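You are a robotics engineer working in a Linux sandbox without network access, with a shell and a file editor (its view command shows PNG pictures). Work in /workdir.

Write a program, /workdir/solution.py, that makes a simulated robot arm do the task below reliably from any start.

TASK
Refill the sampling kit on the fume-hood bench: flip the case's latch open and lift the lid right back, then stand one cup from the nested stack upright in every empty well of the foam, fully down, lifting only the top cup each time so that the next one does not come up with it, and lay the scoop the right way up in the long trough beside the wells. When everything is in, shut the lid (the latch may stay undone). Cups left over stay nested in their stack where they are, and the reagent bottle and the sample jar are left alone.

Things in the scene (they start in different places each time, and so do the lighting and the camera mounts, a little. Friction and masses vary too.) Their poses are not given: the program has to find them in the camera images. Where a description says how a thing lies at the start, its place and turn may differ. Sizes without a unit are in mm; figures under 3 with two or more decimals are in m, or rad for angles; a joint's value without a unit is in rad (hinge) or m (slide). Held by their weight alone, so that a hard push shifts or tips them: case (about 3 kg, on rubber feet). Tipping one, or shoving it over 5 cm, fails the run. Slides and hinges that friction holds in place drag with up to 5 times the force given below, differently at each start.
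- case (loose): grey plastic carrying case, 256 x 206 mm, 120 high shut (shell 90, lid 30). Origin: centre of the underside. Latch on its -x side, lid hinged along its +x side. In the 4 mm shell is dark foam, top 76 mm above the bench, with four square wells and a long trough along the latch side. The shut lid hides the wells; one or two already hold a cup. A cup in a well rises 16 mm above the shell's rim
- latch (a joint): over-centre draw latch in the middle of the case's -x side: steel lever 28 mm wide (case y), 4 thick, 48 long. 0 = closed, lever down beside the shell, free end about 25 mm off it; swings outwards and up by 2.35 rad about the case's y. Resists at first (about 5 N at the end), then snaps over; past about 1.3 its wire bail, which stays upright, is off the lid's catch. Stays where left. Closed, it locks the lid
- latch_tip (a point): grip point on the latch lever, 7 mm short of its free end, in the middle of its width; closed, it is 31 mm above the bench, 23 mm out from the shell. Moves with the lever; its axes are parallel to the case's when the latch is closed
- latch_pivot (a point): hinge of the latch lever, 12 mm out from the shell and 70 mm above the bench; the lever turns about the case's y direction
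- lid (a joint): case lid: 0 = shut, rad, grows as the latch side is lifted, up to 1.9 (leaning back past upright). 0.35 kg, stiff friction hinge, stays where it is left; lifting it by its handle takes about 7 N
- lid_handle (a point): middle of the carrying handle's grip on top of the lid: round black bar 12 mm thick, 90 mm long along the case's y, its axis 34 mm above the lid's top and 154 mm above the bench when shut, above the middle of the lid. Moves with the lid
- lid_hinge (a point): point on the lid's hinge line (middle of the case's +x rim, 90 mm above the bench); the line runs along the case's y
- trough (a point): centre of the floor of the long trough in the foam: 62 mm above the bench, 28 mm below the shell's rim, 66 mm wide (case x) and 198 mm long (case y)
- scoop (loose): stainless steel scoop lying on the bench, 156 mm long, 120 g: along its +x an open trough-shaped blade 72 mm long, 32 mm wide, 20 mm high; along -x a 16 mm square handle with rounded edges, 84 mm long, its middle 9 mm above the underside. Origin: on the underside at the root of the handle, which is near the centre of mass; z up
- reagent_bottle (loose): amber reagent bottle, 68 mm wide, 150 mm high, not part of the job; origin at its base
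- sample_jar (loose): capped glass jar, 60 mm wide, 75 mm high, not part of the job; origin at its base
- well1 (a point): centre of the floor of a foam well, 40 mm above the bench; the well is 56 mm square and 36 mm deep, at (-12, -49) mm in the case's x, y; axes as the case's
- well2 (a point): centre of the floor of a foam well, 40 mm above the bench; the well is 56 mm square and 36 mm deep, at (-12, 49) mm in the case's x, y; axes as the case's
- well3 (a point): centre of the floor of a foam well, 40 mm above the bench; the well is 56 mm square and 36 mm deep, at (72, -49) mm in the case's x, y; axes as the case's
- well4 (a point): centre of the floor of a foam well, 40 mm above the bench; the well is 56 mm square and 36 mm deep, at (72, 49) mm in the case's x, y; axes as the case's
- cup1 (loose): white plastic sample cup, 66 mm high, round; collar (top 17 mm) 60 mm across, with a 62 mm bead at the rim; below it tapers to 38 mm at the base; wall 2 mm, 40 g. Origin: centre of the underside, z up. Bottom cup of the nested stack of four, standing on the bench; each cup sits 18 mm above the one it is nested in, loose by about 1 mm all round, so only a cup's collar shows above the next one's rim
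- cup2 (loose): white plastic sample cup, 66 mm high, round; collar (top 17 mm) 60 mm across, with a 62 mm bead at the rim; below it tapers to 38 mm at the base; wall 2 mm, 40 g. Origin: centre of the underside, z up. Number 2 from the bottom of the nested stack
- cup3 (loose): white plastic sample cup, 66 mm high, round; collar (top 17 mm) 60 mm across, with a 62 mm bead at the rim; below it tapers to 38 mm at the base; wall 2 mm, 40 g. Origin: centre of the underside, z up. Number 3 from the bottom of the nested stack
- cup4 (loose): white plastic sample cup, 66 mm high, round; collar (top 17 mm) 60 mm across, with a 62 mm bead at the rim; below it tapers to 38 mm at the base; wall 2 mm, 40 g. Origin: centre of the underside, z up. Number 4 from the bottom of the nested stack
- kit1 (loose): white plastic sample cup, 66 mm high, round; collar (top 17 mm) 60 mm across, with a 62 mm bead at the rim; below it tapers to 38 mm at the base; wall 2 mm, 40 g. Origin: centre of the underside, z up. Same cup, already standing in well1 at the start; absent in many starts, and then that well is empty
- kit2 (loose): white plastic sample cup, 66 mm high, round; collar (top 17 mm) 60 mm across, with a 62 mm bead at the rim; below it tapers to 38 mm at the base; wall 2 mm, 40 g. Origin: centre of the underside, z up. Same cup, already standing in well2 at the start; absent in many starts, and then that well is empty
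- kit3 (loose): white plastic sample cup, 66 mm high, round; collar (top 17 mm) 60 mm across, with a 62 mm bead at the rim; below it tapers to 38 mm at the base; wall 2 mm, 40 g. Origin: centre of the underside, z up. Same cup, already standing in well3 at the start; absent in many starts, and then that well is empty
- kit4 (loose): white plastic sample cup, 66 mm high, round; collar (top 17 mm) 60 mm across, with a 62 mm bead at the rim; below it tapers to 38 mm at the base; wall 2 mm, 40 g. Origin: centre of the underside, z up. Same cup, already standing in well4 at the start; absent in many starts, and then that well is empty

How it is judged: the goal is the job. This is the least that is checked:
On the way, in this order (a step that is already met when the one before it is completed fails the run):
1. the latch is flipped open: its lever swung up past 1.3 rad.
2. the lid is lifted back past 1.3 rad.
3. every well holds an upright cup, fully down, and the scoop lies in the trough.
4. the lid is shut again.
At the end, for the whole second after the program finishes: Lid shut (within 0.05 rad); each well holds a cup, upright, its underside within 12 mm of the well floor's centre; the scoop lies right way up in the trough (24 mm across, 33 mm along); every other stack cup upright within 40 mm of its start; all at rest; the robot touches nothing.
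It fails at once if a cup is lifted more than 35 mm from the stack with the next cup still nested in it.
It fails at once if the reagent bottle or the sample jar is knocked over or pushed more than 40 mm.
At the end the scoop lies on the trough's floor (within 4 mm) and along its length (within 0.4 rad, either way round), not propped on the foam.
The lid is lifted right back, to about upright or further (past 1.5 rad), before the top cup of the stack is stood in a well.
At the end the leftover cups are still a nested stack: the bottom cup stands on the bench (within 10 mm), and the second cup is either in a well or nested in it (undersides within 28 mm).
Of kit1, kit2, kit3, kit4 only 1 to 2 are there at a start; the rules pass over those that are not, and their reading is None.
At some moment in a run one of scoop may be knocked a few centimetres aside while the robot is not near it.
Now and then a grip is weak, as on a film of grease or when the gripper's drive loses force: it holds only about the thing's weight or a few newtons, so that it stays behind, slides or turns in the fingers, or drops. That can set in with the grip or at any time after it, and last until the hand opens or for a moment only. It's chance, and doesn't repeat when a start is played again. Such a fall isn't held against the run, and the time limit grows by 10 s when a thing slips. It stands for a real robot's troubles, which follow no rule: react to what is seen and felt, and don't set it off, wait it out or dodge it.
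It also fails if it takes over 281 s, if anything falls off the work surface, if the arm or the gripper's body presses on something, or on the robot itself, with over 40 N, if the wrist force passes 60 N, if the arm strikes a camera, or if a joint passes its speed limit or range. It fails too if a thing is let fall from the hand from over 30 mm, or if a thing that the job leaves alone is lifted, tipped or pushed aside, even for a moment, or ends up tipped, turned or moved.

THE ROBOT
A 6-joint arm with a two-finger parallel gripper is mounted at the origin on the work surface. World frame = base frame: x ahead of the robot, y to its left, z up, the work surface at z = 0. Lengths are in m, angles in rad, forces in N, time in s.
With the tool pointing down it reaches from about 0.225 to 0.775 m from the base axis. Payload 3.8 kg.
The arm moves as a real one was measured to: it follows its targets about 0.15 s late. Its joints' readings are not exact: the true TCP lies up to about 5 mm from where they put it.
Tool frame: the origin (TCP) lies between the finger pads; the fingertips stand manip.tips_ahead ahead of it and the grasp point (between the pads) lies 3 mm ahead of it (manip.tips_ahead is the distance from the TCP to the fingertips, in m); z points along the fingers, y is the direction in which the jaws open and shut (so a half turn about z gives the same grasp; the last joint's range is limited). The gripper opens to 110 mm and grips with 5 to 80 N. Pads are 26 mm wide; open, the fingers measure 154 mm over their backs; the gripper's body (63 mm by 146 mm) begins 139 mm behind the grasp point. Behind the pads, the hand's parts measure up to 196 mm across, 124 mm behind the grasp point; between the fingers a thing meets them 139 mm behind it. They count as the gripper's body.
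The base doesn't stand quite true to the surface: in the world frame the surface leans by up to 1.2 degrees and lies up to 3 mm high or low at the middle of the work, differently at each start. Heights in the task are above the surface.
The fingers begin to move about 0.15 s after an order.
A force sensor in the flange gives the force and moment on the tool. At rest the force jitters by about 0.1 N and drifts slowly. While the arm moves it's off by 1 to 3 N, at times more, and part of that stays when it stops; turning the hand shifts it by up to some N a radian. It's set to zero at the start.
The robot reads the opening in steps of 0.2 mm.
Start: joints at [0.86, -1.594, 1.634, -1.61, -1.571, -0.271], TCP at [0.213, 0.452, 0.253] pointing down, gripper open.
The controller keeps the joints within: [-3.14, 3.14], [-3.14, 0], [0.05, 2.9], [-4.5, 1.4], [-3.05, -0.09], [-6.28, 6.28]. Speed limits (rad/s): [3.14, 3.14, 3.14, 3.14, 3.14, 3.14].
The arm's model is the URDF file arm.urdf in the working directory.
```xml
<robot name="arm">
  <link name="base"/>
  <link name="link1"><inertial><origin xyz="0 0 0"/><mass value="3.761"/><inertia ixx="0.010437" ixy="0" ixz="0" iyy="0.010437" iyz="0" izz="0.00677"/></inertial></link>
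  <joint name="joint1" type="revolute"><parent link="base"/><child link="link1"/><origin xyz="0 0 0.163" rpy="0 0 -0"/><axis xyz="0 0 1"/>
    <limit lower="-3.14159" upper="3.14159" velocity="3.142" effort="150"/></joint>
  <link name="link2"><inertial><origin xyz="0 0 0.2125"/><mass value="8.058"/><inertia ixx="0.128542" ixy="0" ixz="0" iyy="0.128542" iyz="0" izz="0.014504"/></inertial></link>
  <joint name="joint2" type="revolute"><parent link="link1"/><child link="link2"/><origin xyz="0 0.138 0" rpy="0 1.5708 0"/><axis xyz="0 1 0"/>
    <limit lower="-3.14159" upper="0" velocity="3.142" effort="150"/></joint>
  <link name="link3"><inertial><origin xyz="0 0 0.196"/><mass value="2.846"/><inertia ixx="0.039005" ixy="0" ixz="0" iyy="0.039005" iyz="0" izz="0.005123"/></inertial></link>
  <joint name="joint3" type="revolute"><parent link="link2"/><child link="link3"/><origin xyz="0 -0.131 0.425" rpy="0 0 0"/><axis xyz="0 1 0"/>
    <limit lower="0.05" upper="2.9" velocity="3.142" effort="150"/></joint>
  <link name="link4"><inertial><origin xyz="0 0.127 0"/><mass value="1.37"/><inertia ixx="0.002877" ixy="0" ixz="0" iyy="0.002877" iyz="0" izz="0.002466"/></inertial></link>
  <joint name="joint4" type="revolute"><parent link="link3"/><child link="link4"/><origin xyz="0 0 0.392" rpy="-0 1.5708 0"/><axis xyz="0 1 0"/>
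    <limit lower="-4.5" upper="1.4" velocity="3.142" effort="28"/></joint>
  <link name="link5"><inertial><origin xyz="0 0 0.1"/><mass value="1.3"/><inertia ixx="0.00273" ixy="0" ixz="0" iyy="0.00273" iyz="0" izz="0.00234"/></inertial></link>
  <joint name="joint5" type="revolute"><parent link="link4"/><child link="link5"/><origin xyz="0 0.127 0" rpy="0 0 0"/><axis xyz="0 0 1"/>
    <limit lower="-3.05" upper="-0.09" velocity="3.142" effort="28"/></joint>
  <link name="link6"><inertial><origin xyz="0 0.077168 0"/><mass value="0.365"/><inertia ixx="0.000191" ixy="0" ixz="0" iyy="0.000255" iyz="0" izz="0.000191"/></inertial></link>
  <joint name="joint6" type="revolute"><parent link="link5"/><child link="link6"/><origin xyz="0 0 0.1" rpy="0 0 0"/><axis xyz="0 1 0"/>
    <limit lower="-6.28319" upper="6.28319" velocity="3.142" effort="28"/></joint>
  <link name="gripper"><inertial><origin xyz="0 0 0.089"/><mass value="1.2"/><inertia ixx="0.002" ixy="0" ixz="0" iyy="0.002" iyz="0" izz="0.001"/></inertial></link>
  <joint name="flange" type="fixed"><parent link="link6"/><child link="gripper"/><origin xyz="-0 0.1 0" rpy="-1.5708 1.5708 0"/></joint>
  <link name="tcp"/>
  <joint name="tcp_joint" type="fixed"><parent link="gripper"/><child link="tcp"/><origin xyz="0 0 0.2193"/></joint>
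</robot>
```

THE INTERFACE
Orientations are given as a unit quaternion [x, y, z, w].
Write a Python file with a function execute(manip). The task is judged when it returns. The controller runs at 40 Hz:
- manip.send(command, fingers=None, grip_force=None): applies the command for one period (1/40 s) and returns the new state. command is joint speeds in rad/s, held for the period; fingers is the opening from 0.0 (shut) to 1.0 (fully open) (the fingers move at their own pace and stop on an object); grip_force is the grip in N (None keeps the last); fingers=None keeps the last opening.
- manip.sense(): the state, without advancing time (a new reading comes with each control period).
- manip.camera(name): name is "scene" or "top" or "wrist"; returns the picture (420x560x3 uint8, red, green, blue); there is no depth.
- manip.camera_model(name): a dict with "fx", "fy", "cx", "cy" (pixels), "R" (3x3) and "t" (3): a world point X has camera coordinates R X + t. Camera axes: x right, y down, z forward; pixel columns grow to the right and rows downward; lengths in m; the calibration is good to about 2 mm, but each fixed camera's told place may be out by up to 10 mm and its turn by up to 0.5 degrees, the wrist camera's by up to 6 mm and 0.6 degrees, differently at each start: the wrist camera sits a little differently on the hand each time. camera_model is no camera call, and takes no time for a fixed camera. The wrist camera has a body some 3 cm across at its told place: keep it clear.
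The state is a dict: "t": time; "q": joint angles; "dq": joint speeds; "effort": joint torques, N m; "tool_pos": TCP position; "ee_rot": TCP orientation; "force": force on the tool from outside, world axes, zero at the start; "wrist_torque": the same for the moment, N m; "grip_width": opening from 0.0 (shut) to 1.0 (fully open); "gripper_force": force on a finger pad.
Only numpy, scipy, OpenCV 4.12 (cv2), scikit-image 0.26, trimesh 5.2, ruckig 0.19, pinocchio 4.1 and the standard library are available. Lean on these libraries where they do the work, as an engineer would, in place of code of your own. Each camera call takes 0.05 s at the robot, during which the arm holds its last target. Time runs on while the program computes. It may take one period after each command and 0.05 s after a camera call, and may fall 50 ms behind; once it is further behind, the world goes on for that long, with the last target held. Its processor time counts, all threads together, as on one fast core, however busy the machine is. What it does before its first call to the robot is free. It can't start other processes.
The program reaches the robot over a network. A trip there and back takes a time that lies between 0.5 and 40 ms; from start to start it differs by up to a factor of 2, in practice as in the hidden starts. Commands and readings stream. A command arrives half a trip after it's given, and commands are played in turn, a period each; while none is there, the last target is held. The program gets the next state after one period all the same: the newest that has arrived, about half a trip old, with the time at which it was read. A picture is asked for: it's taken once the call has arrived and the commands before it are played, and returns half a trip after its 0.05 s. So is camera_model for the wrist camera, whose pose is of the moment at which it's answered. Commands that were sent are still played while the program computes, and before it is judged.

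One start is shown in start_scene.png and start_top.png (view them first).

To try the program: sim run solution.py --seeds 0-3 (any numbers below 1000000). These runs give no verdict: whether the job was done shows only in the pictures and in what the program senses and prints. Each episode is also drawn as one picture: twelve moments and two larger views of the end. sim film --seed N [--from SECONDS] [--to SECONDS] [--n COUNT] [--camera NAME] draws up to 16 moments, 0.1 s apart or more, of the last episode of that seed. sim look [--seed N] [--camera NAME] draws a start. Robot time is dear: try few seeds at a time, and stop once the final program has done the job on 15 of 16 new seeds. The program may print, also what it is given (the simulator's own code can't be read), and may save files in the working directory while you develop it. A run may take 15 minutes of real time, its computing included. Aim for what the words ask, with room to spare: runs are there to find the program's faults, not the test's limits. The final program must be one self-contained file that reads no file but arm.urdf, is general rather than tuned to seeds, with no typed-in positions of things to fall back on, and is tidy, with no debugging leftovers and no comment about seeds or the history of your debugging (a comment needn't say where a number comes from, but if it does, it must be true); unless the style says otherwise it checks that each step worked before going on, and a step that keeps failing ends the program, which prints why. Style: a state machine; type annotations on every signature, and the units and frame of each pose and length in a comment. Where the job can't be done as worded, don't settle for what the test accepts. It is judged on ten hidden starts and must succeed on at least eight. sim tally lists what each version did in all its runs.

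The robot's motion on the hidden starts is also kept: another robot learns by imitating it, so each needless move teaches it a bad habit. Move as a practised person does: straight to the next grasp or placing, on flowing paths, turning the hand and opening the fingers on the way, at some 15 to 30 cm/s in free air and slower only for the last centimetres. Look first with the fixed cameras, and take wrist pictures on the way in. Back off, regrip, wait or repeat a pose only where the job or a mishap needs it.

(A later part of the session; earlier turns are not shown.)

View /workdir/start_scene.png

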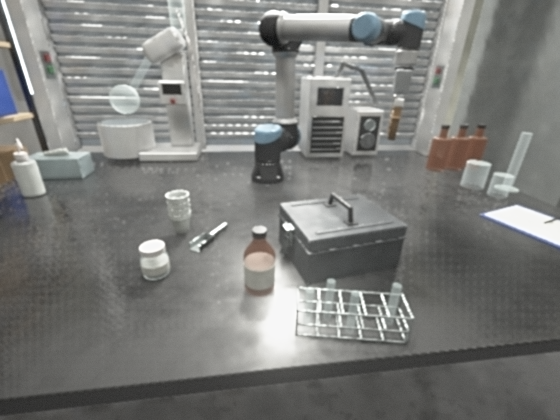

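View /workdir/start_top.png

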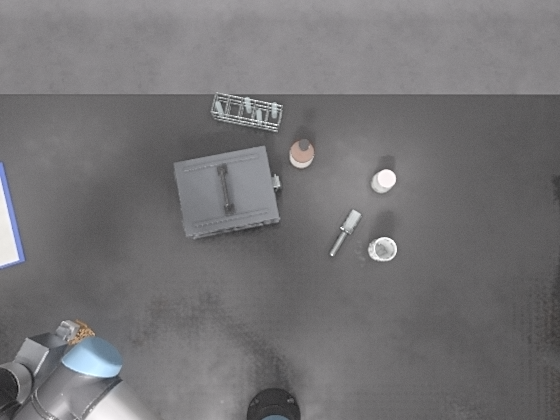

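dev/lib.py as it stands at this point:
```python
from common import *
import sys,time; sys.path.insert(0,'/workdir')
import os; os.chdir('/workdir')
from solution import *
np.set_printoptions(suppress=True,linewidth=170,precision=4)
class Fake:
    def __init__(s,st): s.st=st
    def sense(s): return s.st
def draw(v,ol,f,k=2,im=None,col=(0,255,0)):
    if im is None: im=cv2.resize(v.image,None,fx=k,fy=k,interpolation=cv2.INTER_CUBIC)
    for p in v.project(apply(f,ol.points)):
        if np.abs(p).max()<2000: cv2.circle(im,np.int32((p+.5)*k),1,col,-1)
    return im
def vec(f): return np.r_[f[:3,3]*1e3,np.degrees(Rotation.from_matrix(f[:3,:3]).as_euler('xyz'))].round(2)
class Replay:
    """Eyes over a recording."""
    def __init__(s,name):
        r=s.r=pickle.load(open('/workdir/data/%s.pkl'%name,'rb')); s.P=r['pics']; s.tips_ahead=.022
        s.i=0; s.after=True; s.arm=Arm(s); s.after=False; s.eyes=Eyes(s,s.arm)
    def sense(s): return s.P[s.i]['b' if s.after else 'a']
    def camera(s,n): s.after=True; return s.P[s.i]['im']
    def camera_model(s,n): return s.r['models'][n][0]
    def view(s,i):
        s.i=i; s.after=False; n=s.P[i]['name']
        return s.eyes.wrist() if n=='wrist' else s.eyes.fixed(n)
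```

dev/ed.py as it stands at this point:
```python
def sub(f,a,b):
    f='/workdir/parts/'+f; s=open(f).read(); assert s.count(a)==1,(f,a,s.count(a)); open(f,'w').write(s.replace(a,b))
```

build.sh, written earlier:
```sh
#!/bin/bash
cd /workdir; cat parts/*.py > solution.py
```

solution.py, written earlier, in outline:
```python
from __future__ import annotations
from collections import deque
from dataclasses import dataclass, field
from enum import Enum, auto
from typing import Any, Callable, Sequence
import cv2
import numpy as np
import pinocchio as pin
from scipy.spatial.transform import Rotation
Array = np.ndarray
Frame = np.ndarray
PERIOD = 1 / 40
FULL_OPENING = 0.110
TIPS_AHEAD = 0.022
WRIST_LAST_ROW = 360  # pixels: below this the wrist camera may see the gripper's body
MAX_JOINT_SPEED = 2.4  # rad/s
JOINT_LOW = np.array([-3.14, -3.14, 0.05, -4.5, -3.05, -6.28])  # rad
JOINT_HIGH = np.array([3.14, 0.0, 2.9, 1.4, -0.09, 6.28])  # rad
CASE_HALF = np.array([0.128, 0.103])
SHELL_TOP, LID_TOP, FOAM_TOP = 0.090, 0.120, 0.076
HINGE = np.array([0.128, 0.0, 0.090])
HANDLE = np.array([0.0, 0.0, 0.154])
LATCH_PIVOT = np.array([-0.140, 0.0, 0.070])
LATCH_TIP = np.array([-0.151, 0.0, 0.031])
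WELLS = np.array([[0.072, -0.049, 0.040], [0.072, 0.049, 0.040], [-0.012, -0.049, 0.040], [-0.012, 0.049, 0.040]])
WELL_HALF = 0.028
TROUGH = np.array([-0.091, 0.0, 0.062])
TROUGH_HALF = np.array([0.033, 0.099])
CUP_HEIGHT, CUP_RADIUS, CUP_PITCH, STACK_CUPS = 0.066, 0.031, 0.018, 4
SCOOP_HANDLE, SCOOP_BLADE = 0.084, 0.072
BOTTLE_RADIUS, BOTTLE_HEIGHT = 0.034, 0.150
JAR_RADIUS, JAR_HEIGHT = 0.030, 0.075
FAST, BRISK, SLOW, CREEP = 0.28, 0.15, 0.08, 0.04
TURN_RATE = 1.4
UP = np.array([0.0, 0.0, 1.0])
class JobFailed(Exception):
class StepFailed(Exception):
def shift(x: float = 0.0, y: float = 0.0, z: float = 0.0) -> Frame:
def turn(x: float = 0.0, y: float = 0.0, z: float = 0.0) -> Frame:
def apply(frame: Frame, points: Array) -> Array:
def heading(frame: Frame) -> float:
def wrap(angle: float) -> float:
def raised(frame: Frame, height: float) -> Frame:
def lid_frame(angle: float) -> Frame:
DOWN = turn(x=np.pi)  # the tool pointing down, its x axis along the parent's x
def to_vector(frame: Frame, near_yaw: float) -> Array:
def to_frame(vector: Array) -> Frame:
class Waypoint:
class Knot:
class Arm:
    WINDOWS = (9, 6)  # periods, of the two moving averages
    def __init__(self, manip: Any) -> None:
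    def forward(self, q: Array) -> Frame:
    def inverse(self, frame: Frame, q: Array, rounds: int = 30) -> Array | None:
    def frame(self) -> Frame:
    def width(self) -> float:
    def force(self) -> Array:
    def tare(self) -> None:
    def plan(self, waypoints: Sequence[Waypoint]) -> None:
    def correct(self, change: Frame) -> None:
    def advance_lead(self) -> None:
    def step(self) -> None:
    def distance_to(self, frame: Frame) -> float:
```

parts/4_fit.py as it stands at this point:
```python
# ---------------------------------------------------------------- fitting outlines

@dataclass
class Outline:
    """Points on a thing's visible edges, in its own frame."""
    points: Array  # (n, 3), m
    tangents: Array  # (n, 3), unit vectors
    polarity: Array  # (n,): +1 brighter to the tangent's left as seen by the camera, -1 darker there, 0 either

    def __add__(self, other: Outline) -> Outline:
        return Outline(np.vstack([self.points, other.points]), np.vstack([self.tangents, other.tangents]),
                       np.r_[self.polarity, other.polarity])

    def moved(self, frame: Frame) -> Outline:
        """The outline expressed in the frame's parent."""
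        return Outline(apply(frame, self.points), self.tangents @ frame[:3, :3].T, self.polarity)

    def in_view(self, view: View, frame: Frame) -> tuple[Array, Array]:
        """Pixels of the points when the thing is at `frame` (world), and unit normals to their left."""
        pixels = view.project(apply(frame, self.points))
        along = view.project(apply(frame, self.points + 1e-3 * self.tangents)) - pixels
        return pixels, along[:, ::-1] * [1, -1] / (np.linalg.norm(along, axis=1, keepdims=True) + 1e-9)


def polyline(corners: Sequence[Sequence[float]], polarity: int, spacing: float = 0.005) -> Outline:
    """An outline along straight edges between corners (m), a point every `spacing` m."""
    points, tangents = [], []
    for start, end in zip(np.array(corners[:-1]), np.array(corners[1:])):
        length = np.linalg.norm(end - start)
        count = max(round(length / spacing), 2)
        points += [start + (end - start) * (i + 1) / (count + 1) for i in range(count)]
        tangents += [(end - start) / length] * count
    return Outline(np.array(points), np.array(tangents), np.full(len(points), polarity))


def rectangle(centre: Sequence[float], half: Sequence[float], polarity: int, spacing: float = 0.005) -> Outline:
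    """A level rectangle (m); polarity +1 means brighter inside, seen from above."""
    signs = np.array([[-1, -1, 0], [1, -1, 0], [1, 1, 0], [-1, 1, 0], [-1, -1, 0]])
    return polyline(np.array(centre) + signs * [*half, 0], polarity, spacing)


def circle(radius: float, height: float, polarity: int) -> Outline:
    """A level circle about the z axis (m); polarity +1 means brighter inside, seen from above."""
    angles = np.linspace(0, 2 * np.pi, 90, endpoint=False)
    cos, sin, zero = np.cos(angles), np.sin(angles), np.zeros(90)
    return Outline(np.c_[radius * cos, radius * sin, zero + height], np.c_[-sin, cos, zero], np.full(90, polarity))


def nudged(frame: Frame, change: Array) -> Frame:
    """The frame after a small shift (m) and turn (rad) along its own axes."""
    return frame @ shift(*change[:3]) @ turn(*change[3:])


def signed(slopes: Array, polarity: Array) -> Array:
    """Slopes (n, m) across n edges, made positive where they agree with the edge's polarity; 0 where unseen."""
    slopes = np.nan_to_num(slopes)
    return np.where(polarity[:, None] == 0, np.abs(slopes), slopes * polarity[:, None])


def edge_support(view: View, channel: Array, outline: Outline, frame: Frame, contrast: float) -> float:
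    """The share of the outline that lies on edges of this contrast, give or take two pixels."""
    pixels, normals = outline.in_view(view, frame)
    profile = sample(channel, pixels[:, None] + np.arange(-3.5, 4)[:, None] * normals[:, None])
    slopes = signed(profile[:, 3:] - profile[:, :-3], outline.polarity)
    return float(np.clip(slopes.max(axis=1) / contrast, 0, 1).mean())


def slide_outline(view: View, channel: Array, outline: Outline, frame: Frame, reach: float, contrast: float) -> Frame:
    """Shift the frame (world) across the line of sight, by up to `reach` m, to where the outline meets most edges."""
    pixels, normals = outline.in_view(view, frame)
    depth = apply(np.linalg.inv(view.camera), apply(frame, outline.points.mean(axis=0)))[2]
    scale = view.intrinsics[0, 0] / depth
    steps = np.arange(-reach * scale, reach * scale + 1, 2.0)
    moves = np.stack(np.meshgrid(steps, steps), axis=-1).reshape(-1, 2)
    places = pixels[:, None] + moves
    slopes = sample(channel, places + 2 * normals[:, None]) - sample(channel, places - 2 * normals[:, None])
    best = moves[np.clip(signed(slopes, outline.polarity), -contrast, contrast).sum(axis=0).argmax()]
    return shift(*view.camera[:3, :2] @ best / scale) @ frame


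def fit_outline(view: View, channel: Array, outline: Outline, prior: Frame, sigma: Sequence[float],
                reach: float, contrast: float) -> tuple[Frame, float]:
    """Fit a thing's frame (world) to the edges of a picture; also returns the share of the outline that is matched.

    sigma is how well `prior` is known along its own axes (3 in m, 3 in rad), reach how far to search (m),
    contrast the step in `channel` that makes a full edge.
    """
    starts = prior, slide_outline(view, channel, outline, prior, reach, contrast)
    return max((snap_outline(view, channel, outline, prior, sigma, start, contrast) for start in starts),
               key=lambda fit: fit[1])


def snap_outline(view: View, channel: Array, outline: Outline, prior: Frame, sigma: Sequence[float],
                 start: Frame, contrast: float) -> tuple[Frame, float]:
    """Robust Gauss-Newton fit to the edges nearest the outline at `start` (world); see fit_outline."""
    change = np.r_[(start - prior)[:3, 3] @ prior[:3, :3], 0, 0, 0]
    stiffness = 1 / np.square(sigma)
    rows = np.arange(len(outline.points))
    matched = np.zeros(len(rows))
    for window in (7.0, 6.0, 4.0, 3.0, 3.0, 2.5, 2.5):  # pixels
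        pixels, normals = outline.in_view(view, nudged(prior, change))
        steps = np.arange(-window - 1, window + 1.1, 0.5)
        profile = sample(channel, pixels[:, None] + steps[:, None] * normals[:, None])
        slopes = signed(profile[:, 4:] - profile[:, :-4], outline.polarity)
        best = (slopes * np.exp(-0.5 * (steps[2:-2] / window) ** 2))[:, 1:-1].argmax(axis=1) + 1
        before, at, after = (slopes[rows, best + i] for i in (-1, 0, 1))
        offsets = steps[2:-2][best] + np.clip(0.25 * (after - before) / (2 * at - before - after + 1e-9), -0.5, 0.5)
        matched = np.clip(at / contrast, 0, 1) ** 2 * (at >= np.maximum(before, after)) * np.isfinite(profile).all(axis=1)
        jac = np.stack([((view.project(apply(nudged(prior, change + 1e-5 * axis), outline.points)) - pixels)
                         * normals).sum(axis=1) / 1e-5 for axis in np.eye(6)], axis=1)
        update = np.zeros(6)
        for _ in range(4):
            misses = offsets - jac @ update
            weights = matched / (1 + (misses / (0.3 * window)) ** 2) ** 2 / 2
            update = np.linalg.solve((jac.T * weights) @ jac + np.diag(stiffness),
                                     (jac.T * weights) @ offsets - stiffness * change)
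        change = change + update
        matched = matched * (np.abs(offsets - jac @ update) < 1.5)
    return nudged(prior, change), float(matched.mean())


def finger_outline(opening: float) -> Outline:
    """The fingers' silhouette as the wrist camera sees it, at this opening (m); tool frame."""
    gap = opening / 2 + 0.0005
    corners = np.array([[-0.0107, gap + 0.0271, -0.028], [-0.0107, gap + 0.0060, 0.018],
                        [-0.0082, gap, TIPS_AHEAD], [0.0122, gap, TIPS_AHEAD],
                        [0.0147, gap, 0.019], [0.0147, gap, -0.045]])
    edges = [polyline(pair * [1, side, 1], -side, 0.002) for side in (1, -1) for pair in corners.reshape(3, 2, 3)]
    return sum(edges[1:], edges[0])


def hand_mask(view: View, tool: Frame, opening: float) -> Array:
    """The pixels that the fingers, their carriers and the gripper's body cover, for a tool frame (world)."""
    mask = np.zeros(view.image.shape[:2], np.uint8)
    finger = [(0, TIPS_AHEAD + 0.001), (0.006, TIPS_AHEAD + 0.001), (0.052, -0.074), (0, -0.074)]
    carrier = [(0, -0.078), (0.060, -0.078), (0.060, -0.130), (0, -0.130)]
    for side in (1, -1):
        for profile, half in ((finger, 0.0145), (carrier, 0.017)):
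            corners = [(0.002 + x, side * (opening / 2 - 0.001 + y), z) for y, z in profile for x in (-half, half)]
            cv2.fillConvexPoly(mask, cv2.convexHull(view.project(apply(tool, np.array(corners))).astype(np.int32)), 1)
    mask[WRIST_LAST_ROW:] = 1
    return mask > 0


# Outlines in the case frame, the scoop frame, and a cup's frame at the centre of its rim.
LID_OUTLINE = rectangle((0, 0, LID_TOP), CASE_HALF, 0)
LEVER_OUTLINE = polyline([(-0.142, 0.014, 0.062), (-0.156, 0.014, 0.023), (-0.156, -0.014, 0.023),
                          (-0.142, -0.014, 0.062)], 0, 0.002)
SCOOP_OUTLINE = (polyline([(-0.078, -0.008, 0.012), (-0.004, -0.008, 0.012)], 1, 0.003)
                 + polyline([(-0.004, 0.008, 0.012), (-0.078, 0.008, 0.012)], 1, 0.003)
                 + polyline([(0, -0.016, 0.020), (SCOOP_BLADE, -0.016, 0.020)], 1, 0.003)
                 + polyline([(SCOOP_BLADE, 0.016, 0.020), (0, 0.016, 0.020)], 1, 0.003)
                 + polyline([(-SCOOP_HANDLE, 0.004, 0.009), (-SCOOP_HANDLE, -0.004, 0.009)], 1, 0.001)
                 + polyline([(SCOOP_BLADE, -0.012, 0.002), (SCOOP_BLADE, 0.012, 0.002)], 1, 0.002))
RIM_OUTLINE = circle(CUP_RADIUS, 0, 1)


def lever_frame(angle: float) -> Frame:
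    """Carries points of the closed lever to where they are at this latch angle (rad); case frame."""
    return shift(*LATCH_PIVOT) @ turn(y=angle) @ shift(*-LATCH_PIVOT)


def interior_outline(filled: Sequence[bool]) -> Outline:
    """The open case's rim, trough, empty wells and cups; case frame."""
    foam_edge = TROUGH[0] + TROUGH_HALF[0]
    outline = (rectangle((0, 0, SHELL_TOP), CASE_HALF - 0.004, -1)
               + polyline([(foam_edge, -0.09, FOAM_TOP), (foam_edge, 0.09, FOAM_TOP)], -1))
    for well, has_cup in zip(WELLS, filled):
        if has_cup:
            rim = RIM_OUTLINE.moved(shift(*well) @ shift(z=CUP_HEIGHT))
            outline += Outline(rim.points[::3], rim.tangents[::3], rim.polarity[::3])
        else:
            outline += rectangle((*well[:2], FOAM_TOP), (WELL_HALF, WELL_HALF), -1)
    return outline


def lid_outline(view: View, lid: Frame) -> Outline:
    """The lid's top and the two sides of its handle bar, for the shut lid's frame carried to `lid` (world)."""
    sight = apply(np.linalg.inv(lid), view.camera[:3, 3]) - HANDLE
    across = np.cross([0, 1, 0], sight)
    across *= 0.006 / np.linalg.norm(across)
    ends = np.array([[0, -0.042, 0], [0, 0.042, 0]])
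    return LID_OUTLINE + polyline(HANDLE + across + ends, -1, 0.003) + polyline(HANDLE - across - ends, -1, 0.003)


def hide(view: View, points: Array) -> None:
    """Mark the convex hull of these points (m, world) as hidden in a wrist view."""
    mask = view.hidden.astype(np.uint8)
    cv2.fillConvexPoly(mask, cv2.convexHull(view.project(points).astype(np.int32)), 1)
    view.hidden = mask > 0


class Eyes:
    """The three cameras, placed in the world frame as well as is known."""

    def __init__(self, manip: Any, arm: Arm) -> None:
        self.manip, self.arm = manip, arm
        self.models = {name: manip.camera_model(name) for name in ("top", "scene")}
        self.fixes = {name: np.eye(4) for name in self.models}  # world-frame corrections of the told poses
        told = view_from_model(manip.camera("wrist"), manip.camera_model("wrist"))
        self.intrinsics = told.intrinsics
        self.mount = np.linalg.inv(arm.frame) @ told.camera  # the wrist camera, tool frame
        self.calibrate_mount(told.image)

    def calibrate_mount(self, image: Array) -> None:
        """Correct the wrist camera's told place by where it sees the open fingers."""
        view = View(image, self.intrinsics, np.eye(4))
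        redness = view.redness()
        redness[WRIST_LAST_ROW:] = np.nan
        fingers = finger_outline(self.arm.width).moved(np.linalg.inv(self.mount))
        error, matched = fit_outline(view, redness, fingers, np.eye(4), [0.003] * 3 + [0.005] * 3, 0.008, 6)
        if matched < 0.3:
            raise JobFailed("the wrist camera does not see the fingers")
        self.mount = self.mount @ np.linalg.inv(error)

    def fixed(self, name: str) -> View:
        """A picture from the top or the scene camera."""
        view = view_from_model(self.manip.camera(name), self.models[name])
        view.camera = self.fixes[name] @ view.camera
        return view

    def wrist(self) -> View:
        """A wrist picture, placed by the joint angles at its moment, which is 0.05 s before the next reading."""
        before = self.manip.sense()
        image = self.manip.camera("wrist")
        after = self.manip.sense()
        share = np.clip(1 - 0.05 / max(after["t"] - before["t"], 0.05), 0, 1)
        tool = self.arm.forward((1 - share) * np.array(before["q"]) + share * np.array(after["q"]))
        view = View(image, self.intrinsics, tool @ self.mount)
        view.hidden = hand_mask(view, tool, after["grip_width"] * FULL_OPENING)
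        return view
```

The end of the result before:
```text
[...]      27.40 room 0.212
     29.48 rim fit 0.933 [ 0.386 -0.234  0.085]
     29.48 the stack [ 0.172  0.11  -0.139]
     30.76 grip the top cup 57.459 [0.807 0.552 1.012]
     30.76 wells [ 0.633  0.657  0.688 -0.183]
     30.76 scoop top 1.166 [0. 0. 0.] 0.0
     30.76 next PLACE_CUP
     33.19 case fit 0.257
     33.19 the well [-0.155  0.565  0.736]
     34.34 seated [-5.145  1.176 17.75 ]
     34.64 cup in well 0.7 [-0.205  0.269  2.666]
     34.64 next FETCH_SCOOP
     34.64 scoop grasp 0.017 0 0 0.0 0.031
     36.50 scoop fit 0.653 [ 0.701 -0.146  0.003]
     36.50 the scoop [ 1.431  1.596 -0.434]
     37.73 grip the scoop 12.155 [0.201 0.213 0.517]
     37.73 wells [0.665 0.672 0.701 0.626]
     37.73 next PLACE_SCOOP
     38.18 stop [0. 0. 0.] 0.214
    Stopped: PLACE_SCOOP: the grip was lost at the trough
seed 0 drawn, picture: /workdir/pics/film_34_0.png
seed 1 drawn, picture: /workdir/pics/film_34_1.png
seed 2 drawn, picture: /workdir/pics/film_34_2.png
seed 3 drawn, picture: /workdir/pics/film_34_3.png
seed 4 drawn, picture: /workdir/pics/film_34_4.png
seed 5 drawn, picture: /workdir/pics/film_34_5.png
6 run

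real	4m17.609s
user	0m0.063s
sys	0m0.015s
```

```bash
cd /workdir/dev; cat > t11.py <<'E'
from lib import *
o=[]
R=Replay('r_16262'); top=R.view(1); c=search_case(top)
for i in (2,4):
  v=R.view(i); c,q=fit_outline(v,v.log_grey(),lid_outline(v,c),c,[.01,.01,.005,.01,.01,.03],.025,.07); print(vec(c),q); o.append(draw(v,lid_outline(v,c),c,1))
o+=[R.P[i]['im'] for i in (-7,-4,-3,-1)]
R=Replay('r_5394'); o+=[R.P[i]['im'] for i in (-7,-4,-1)]
R=Replay('r_9392'); o+=[R.P[i]['im'] for i in (-2,-1)]
for cmd,f,s in R.r['log'][-40::2]: print(round(s['t'],2),s['tool_pos'].round(4),s['force'].round(1),round(s['grip_width']*110,1),round(s['gripper_force'],1))
sheet(o,4,'pics/a.png')
E
python3 t11.py; cd ..; sim film --seed 5 --from 37 --to 39.5 --n 8 --camera wrist
```

View /workdir/pics/a.png

```text
[593.07 267.71   9.95  -0.16  -0.91  79.62] 0.4051578213499715
[577.83 267.9   10.44  -0.26  -0.72  79.53] 0.4581589504352228
37.15 [ 0.7056 -0.1624  0.0524] [ 3.2 -4.5 -0.9] 36.0 0.0
37.2 [ 0.7057 -0.1624  0.0473] [ 3.1 -3.9  0.2] 36.0 0.0
37.25 [ 0.7057 -0.1623  0.0428] [ 3.1 -4.3  0.5] 36.0 0.0
37.3 [ 0.7057 -0.1623  0.0389] [ 3.  -4.   0.3] 36.0 0.0
37.35 [ 0.7057 -0.1623  0.0356] [ 3.  -3.4  0.3] 36.0 0.0
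37.4 [ 0.7057 -0.1623  0.0332] [ 3.  -4.4 -0.1] 36.0 0.0
37.45 [ 0.7057 -0.1623  0.0314] [ 2.9 -4.  -0.2] 36.0 0.0
37.5 [ 0.7057 -0.1623  0.0303] [ 3.7 -4.3  0. ] 36.0 0.0
37.55 [ 0.7057 -0.1623  0.0297] [ 3.5 -4.6 -0.1] 36.0 0.0
37.6 [ 0.7057 -0.1623  0.0294] [ 3.4 -4.4  0.2] 27.0 0.0
37.65 [ 0.7057 -0.1623  0.0293] [ 3.6 -4.2  0.6] 12.6 30.9
37.7 [ 0.7058 -0.1623  0.0293] [ 3.3 -4.1  0.6] 12.2 30.0
37.81 [ 0.7058 -0.1623  0.0293] [ 3.3 -4.1  0.6] 12.2 30.0
37.86 [ 0.7058 -0.1623  0.0292] [ 3.4 -4.2  0.4] 14.4 7.9
37.91 [ 0.7058 -0.1623  0.0293] [ 3.3 -4.3  0.2] 14.8 6.4
37.96 [ 0.7057 -0.1623  0.0296] [ 3.7 -4.  -0.4] 14.8 6.2
38.01 [ 0.7057 -0.1623  0.0302] [ 3.5 -3.9 -0.6] 14.6 6.2
38.06 [ 0.7057 -0.1623  0.0316] [ 3.5 -3.3 -1.2] 14.6 6.2
38.11 [ 0.7056 -0.1622  0.034 ] [ 3.2 -3.8 -1.6] 13.9 6.2
38.16 [ 0.7056 -0.1622  0.0374] [ 2.8 -3.8 -1.8] 12.6 6.0
picture: /workdir/pics/part_0_5.png
```

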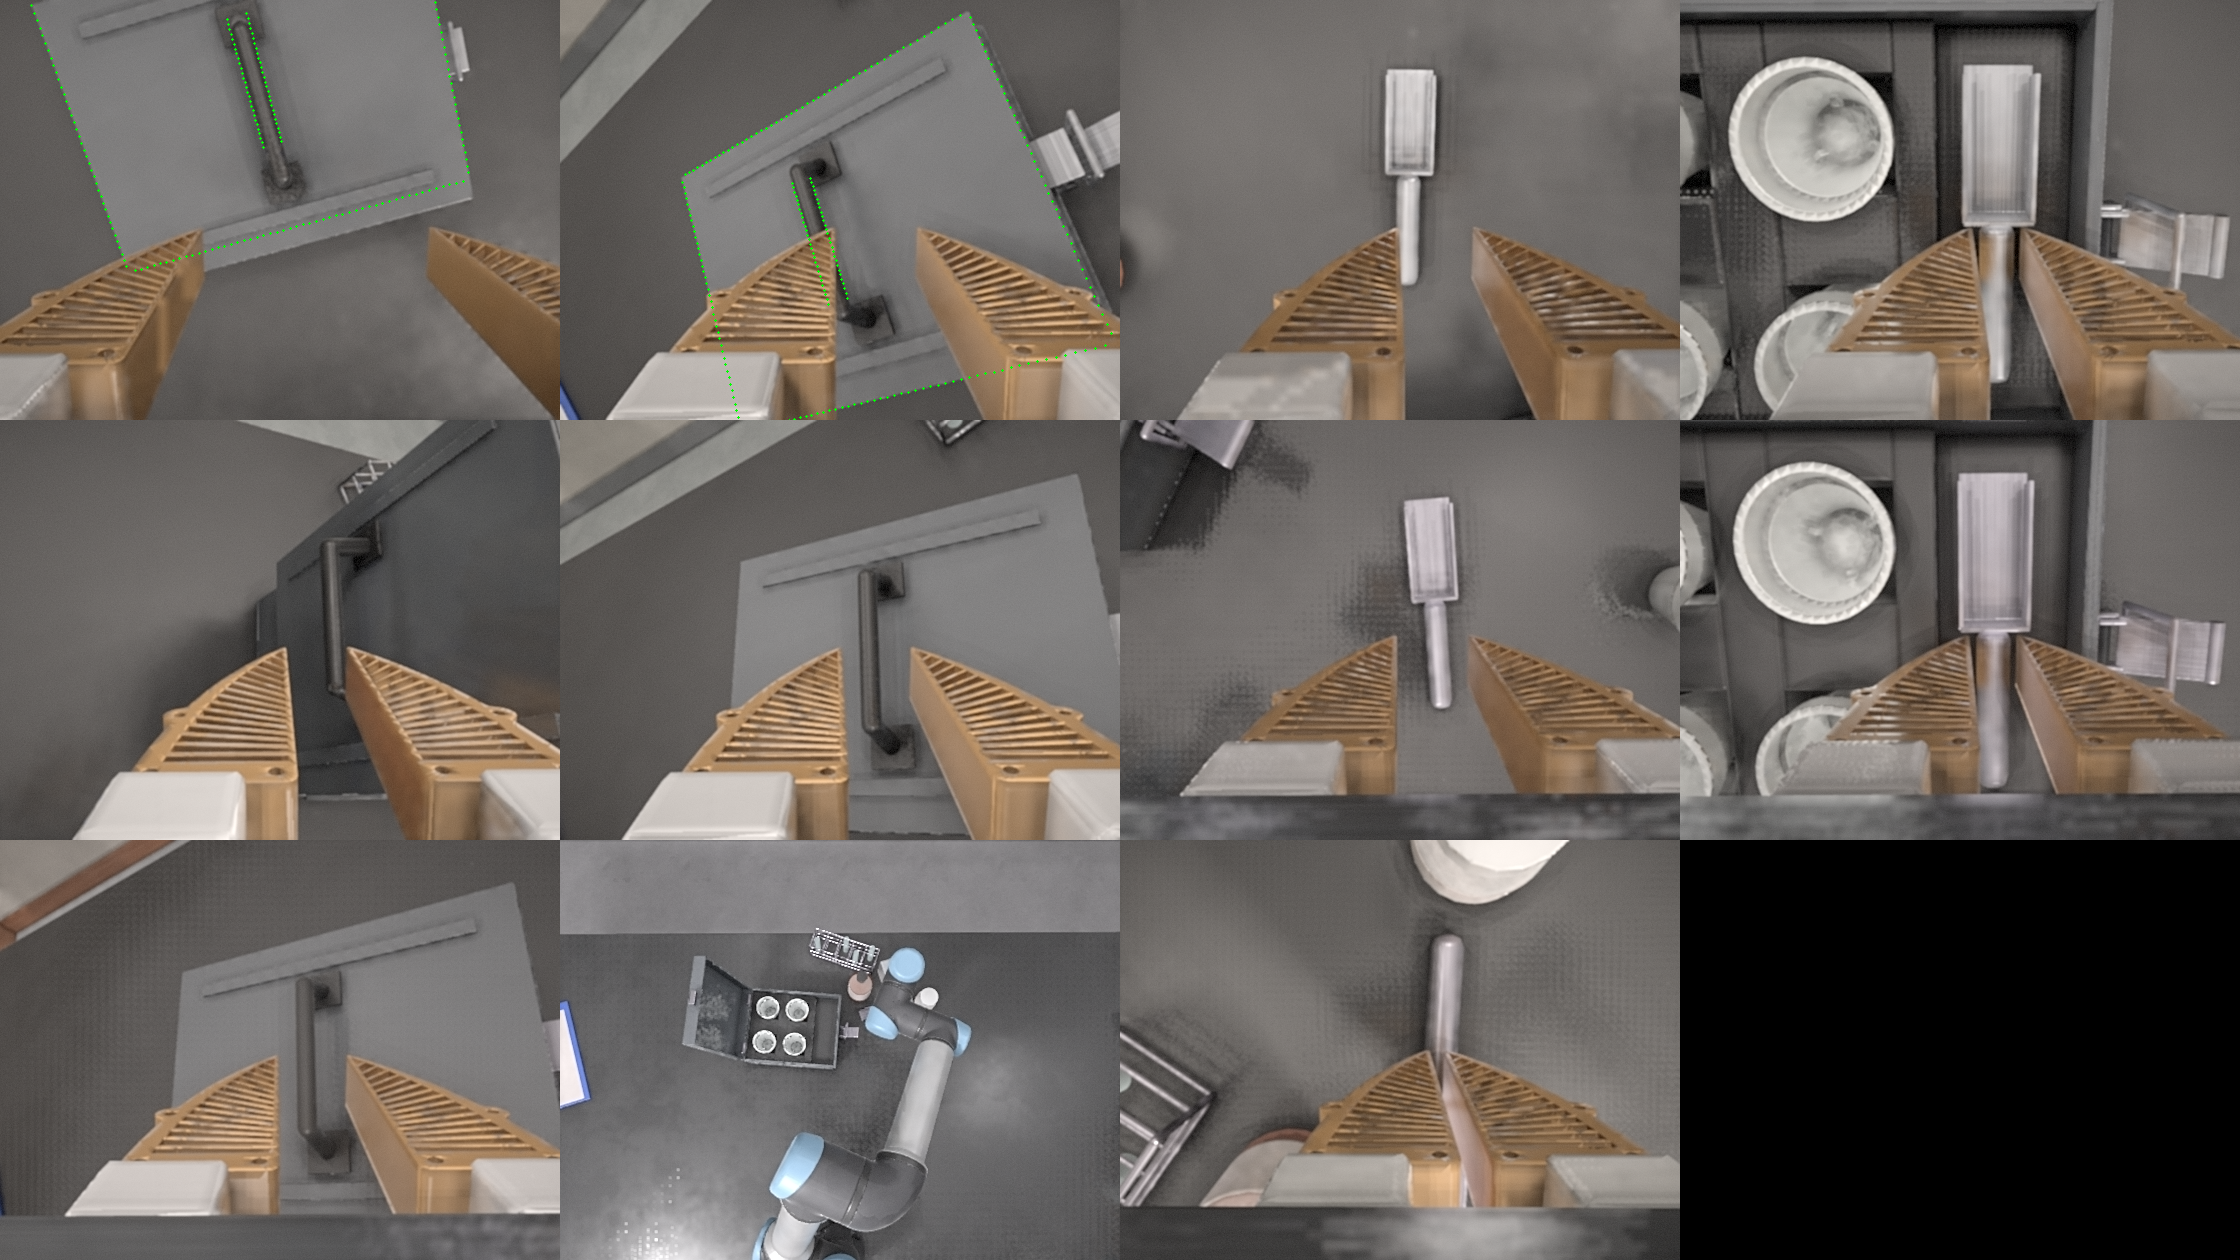

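```bash
cd /workdir/dev; python3 - <<'E'
from ed import sub
sub('4_fit.py','''    return LID_OUTLINE + polyline(HANDLE + across''','''    return LID_OUTLINE + RIBS_OUTLINE + polyline(HANDLE + across''')
sub('4_fit.py','''LEVER_OUTLINE =''','''RIBS_OUTLINE = (rectangle((0, 0.0785, 0.123), (0.104, 0.005), 1, 0.008)
                + rectangle((0, -0.0785, 0.123), (0.104, 0.005), 1, 0.008))
LEVER_OUTLINE =''')
sub('4_fit.py','''                 + polyline([(-SCOOP_HANDLE, 0.004''','''                 + polyline([(0, 0.016, 0.020), (0, 0.009, 0.020)], 1, 0.0015)
                 + polyline([(0, -0.009, 0.020), (0, -0.016, 0.020)], 1, 0.0015)
                 + polyline([(-SCOOP_HANDLE, 0.004''')
E
../build.sh; cat > t12.py <<'E'
from lib import *
import solution
def lin(v,p=1.0):
    G=cv2.cvtColor(v.image,cv2.COLOR_RGB2GRAY).astype(np.float32); return v.masked(cv2.GaussianBlur((G/np.median(G))**p/p,(0,0),.8))
o=[]
for n in ('r_16262','r_9612','r_30179','r_11411','r_5394','r_9392'):
    R=Replay(n); top=R.view(1); c=fit_outline(top,top.log_grey(),LID_OUTLINE,search_case(top),[.01,.01,1e-4,1e-4,1e-4,.05],.006,.08)[0]; print(n)
    for i in (2,4):
        v=R.view(i); c,q=fit_outline(v,v.log_grey(),lid_outline(v,c),c,[.01,.01,.008,.01,.01,.02] if i==2 else [.004,.004,.003,.005,.005,.015],.025 if i==2 else .01,.07); print(' lid',vec(c@shift(z=.12)),round(q,2))
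    i=5
    while i+4<len(R.P) and R.P[i+2]['name']=='top':
        t=R.view(i+1); g=t.log_grey(); fix=shift(*(c-search_case(top))[:3,3]); t.camera=fix@t.camera
        filled=[np.median(t.rectify(g,c@shift(*w)@shift(z=.066),.004,5))-np.percentile(t.rectify(g,c@shift(z=.076),.004,22),30)>.45 for w in WELLS]
        v=R.view(i+3); T=v.camera@np.linalg.inv(R.eyes.mount); held=T@shift(z=.011)@turn(x=np.pi)
        h,q=fit_outline(v,v.light(),RIM_OUTLINE,held,[.003,.001,.005,1e-4,1e-4,1e-4],.004,.5); hh=(h-held)[:3,3]*1e3
        hide(v,apply(held,np.vstack([1.1*RIM_OUTLINE.points,.7*RIM_OUTLINE.points-.066*UP])))
        w=WELLS[filled.index(False)]; v2=R.view(i+4); r,_=fit_outline(v2,v2.light(),RIM_OUTLINE,c@shift(*w)@shift(z=.066),[.008,.008,.008,1e-4,1e-4,1e-4],.012,.5)
        s=''
        for ch,ct in((v.log_grey(),.07),(lin(v,1),.07),(lin(v,2.2),.07)):
            f,q=fit_outline(v,ch,interior_outline(filled),c,[.006,.006,.003,.004,.004,.02],.015,ct); s+=' %s %.2f'%(((np.linalg.inv(f@shift(*w)@shift(z=.066))@r)[:3,3]*1e3).round(1),q)
        print('  held',hh.round(1),s); i+=5
    if i<len(R.P):
        t=R.view(i-3); _,sc=search_scoop(t,WORK_CENTRE,.36,0,np.arange(0,np.pi,.1)); sc=fix@sc
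        for k,p in ((i,[sc]),(i+3,[f@shift(*TROUGH)@turn(z=y)@shift(.006) for y in(np.pi/2,-np.pi/2)])):
          if k>=len(R.P) or (n=='r_9392' and k>i): continue
          v=R.view(k); s=''
          for ch,ct in((v.log_grey(),.15),(lin(v,1),.2),(lin(v,2.2),.25)):
            g,q,pp=max([fit_outline(v,ch,SCOOP_OUTLINE,x,[.008,.008,.01,1e-3,1e-3,.06],.02,ct)+(x,) for x in p],key=lambda a:a[1]); s+=' %s %.2f'%(((g-pp)[:3,3]*1e3).round(1),q)
          print('  scoop',round(pp[2,3]*1e3,1),s); u=v.project(g[:3,3]); o.append(cv2.getRectSubPix(draw(v,SCOOP_OUTLINE,g,2),(300,700),tuple(map(float,u*2))))
sheet(o,9,'pics/a.png')
E
python3 t12.py
```

View /workdir/pics/a.png

```text
r_16262
 lid [578.06 268.52 130.05  -0.2   -0.91  79.56] 0.49
 lid [576.95 266.49 130.45  -0.24  -0.78  79.55] 0.41
  held [ 0.3 -1.  -0.8]  [-0.5  0.3  2.5] 0.45 [-0.5  0.1  1.7] 0.43 [-0.5  0.2  0.8] 0.45
  held [ 0.4 -1.2 -0.3]  [-0.3  1.1  5.1] 0.29 [-0.   1.3  3.9] 0.30 [0.1 1.6 2.7] 0.31
  held [ 0.4 -0.4 -0.8]  [-1.2  0.2  2.6] 0.27 [-0.7  0.2  1.9] 0.30 [-0.6  0.   1.2] 0.31
  scoop 10.5  [ 9.1 -5.4 -0.2] 0.56 [ 9.  -5.4 -1.5] 0.61 [ 9.  -5.4 -2.7] 0.51
  scoop 72.9  [-1.2  4.1 10.4] 0.51 [-1.1  3.8  7.8] 0.45 [-1.1  3.7  5.9] 0.46
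r_9612
 lid [422.08 236.26 125.52   0.06  -0.18 100.51] 0.46
 lid [419.41 236.42 124.31   0.13   0.08 101.24] 0.36
  held [0.2 0.6 0.4]  [0.4 0.8 2.2] 0.35 [0.5 0.9 1.4] 0.35 [0.6 0.8 0.8] 0.34
  held [ 0.2  0.9 -0.3]  [1.5 1.  4.3] 0.34 [1.5 1.  3.5] 0.32 [1.5 1.  2.9] 0.37
  held [ 0.4 -0.6 -0.4]  [3.9 0.2 4.6] 0.29 [3.9 0.1 3.7] 0.31 [3.8 0.1 3. ] 0.30
  scoop 4.3  [ 6.4 -0.2  7.8] 0.50 [ 5.7 -1.9  5. ] 0.49 [ 5.4 -1.7  4.3] 0.52
  scoop 67.6  [-1.5  7.4  3.2] 0.28 [-1.7  7.7 -2.6] 0.25 [-2.7 -4.3  5.6] 0.23
r_30179
 lid [588.5   46.9  123.35  -0.39  -0.65  81.1 ] 0.48
 lid [587.3   48.24 122.51  -0.51  -0.58  82.01] 0.39
  held [ 0.2  0.  -1.6]  [-0.6  0.1  3.6] 0.40 [-0.4 -0.   2.8] 0.41 [-0.2 -0.1  2. ] 0.37
  scoop 2.5  [0. 0. 0.] 0.00 [0. 0. 0.] 0.00 [0. 0. 0.] 0.00
  scoop 65.9  [ -8.9 -15.7  -1.8] 0.26 [ -6.5 -16.1   3.8] 0.14 [-14.8 -14.4   7.8] 0.09
r_11411
 lid [567.22 177.29 121.2   -0.7   -0.5   91.97] 0.5
 lid [565.23 178.22 121.53  -0.83  -0.44  92.63] 0.42
  held [ 0.4 -1.1 -0.4]  [-0.6 -1.4 -0.1] 0.35 [-0.7 -1.  -0.2] 0.40 [-0.7 -1.1 -0.7] 0.36
  held [ 0.4 -0.9 -0.7]  [-1.5  0.1  1.8] 0.25 [-1.1  0.   1.2] 0.28 [-0.9 -0.1  0.5] 0.30
  scoop 1.5  [-0.9  2.   3. ] 0.62 [-0.7  2.3  1.8] 0.50 [-1.8 -0.2  6.5] 0.45
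  scoop 65.4  [-1.4  1.8 -3.2] 0.36 [-2.7  1.7 -5.5] 0.32 [-2.8  1.9 -4.9] 0.25
r_5394
 lid [523.74 252.38 124.35   0.27   0.43  80.53] 0.41
 lid [522.05 252.98 125.34   0.29   0.59  81.06] 0.42
  held [-0.3 -1.1 -1.9]  [-2.5  0.7  3.5] 0.37 [-2.4  0.9  2.4] 0.38 [-2.4  1.2  1.7] 0.41
  held [-0.1 -1.3 -1.5]  [-2.1  1.   3.7] 0.45 [-2.1  1.2  3.2] 0.44 [-2.1  1.4  2.5] 0.45
  scoop 5.4  [ 1.7 -4.2  5.8] 0.64 [ 1.8 -4.5  3.5] 0.62 [ 1.3 -3.7  3.2] 0.54
  scoop 69.3  [-0.6  3.6  7.6] 0.52 [-0.5  3.4  5.5] 0.53 [-0.5  3.2  3.8] 0.47
r_9392
 lid [630.66 117.46 123.63  -0.22  -0.92  85.24] 0.48
 lid [628.31 118.53 123.95  -0.27  -0.67  85.74] 0.4
  held [ 0.1 -1.1  0.1]  [-0.7  0.2  2.7] 0.50 [-0.8  0.2  2.2] 0.53 [-0.8  0.1  1.7] 0.52
  held [ 0.1 -1.1  0.6]  [0.3 0.7 4.2] 0.23 [0.5 0.9 3. ] 0.28 [0.7 0.8 2.2] 0.28
  held [ 0.1 -0.6 -2.2]  [-0.3  0.   2.9] 0.27 [-0.3 -0.2  1.9] 0.31 [-0.4 -0.4  1.2] 0.32
  scoop 4.0  [ 0.6 -0.5 -0.8] 0.60 [-0.7 -1.8  0.3] 0.33 [-1.5 -0.3 -3.7] 0.26
```

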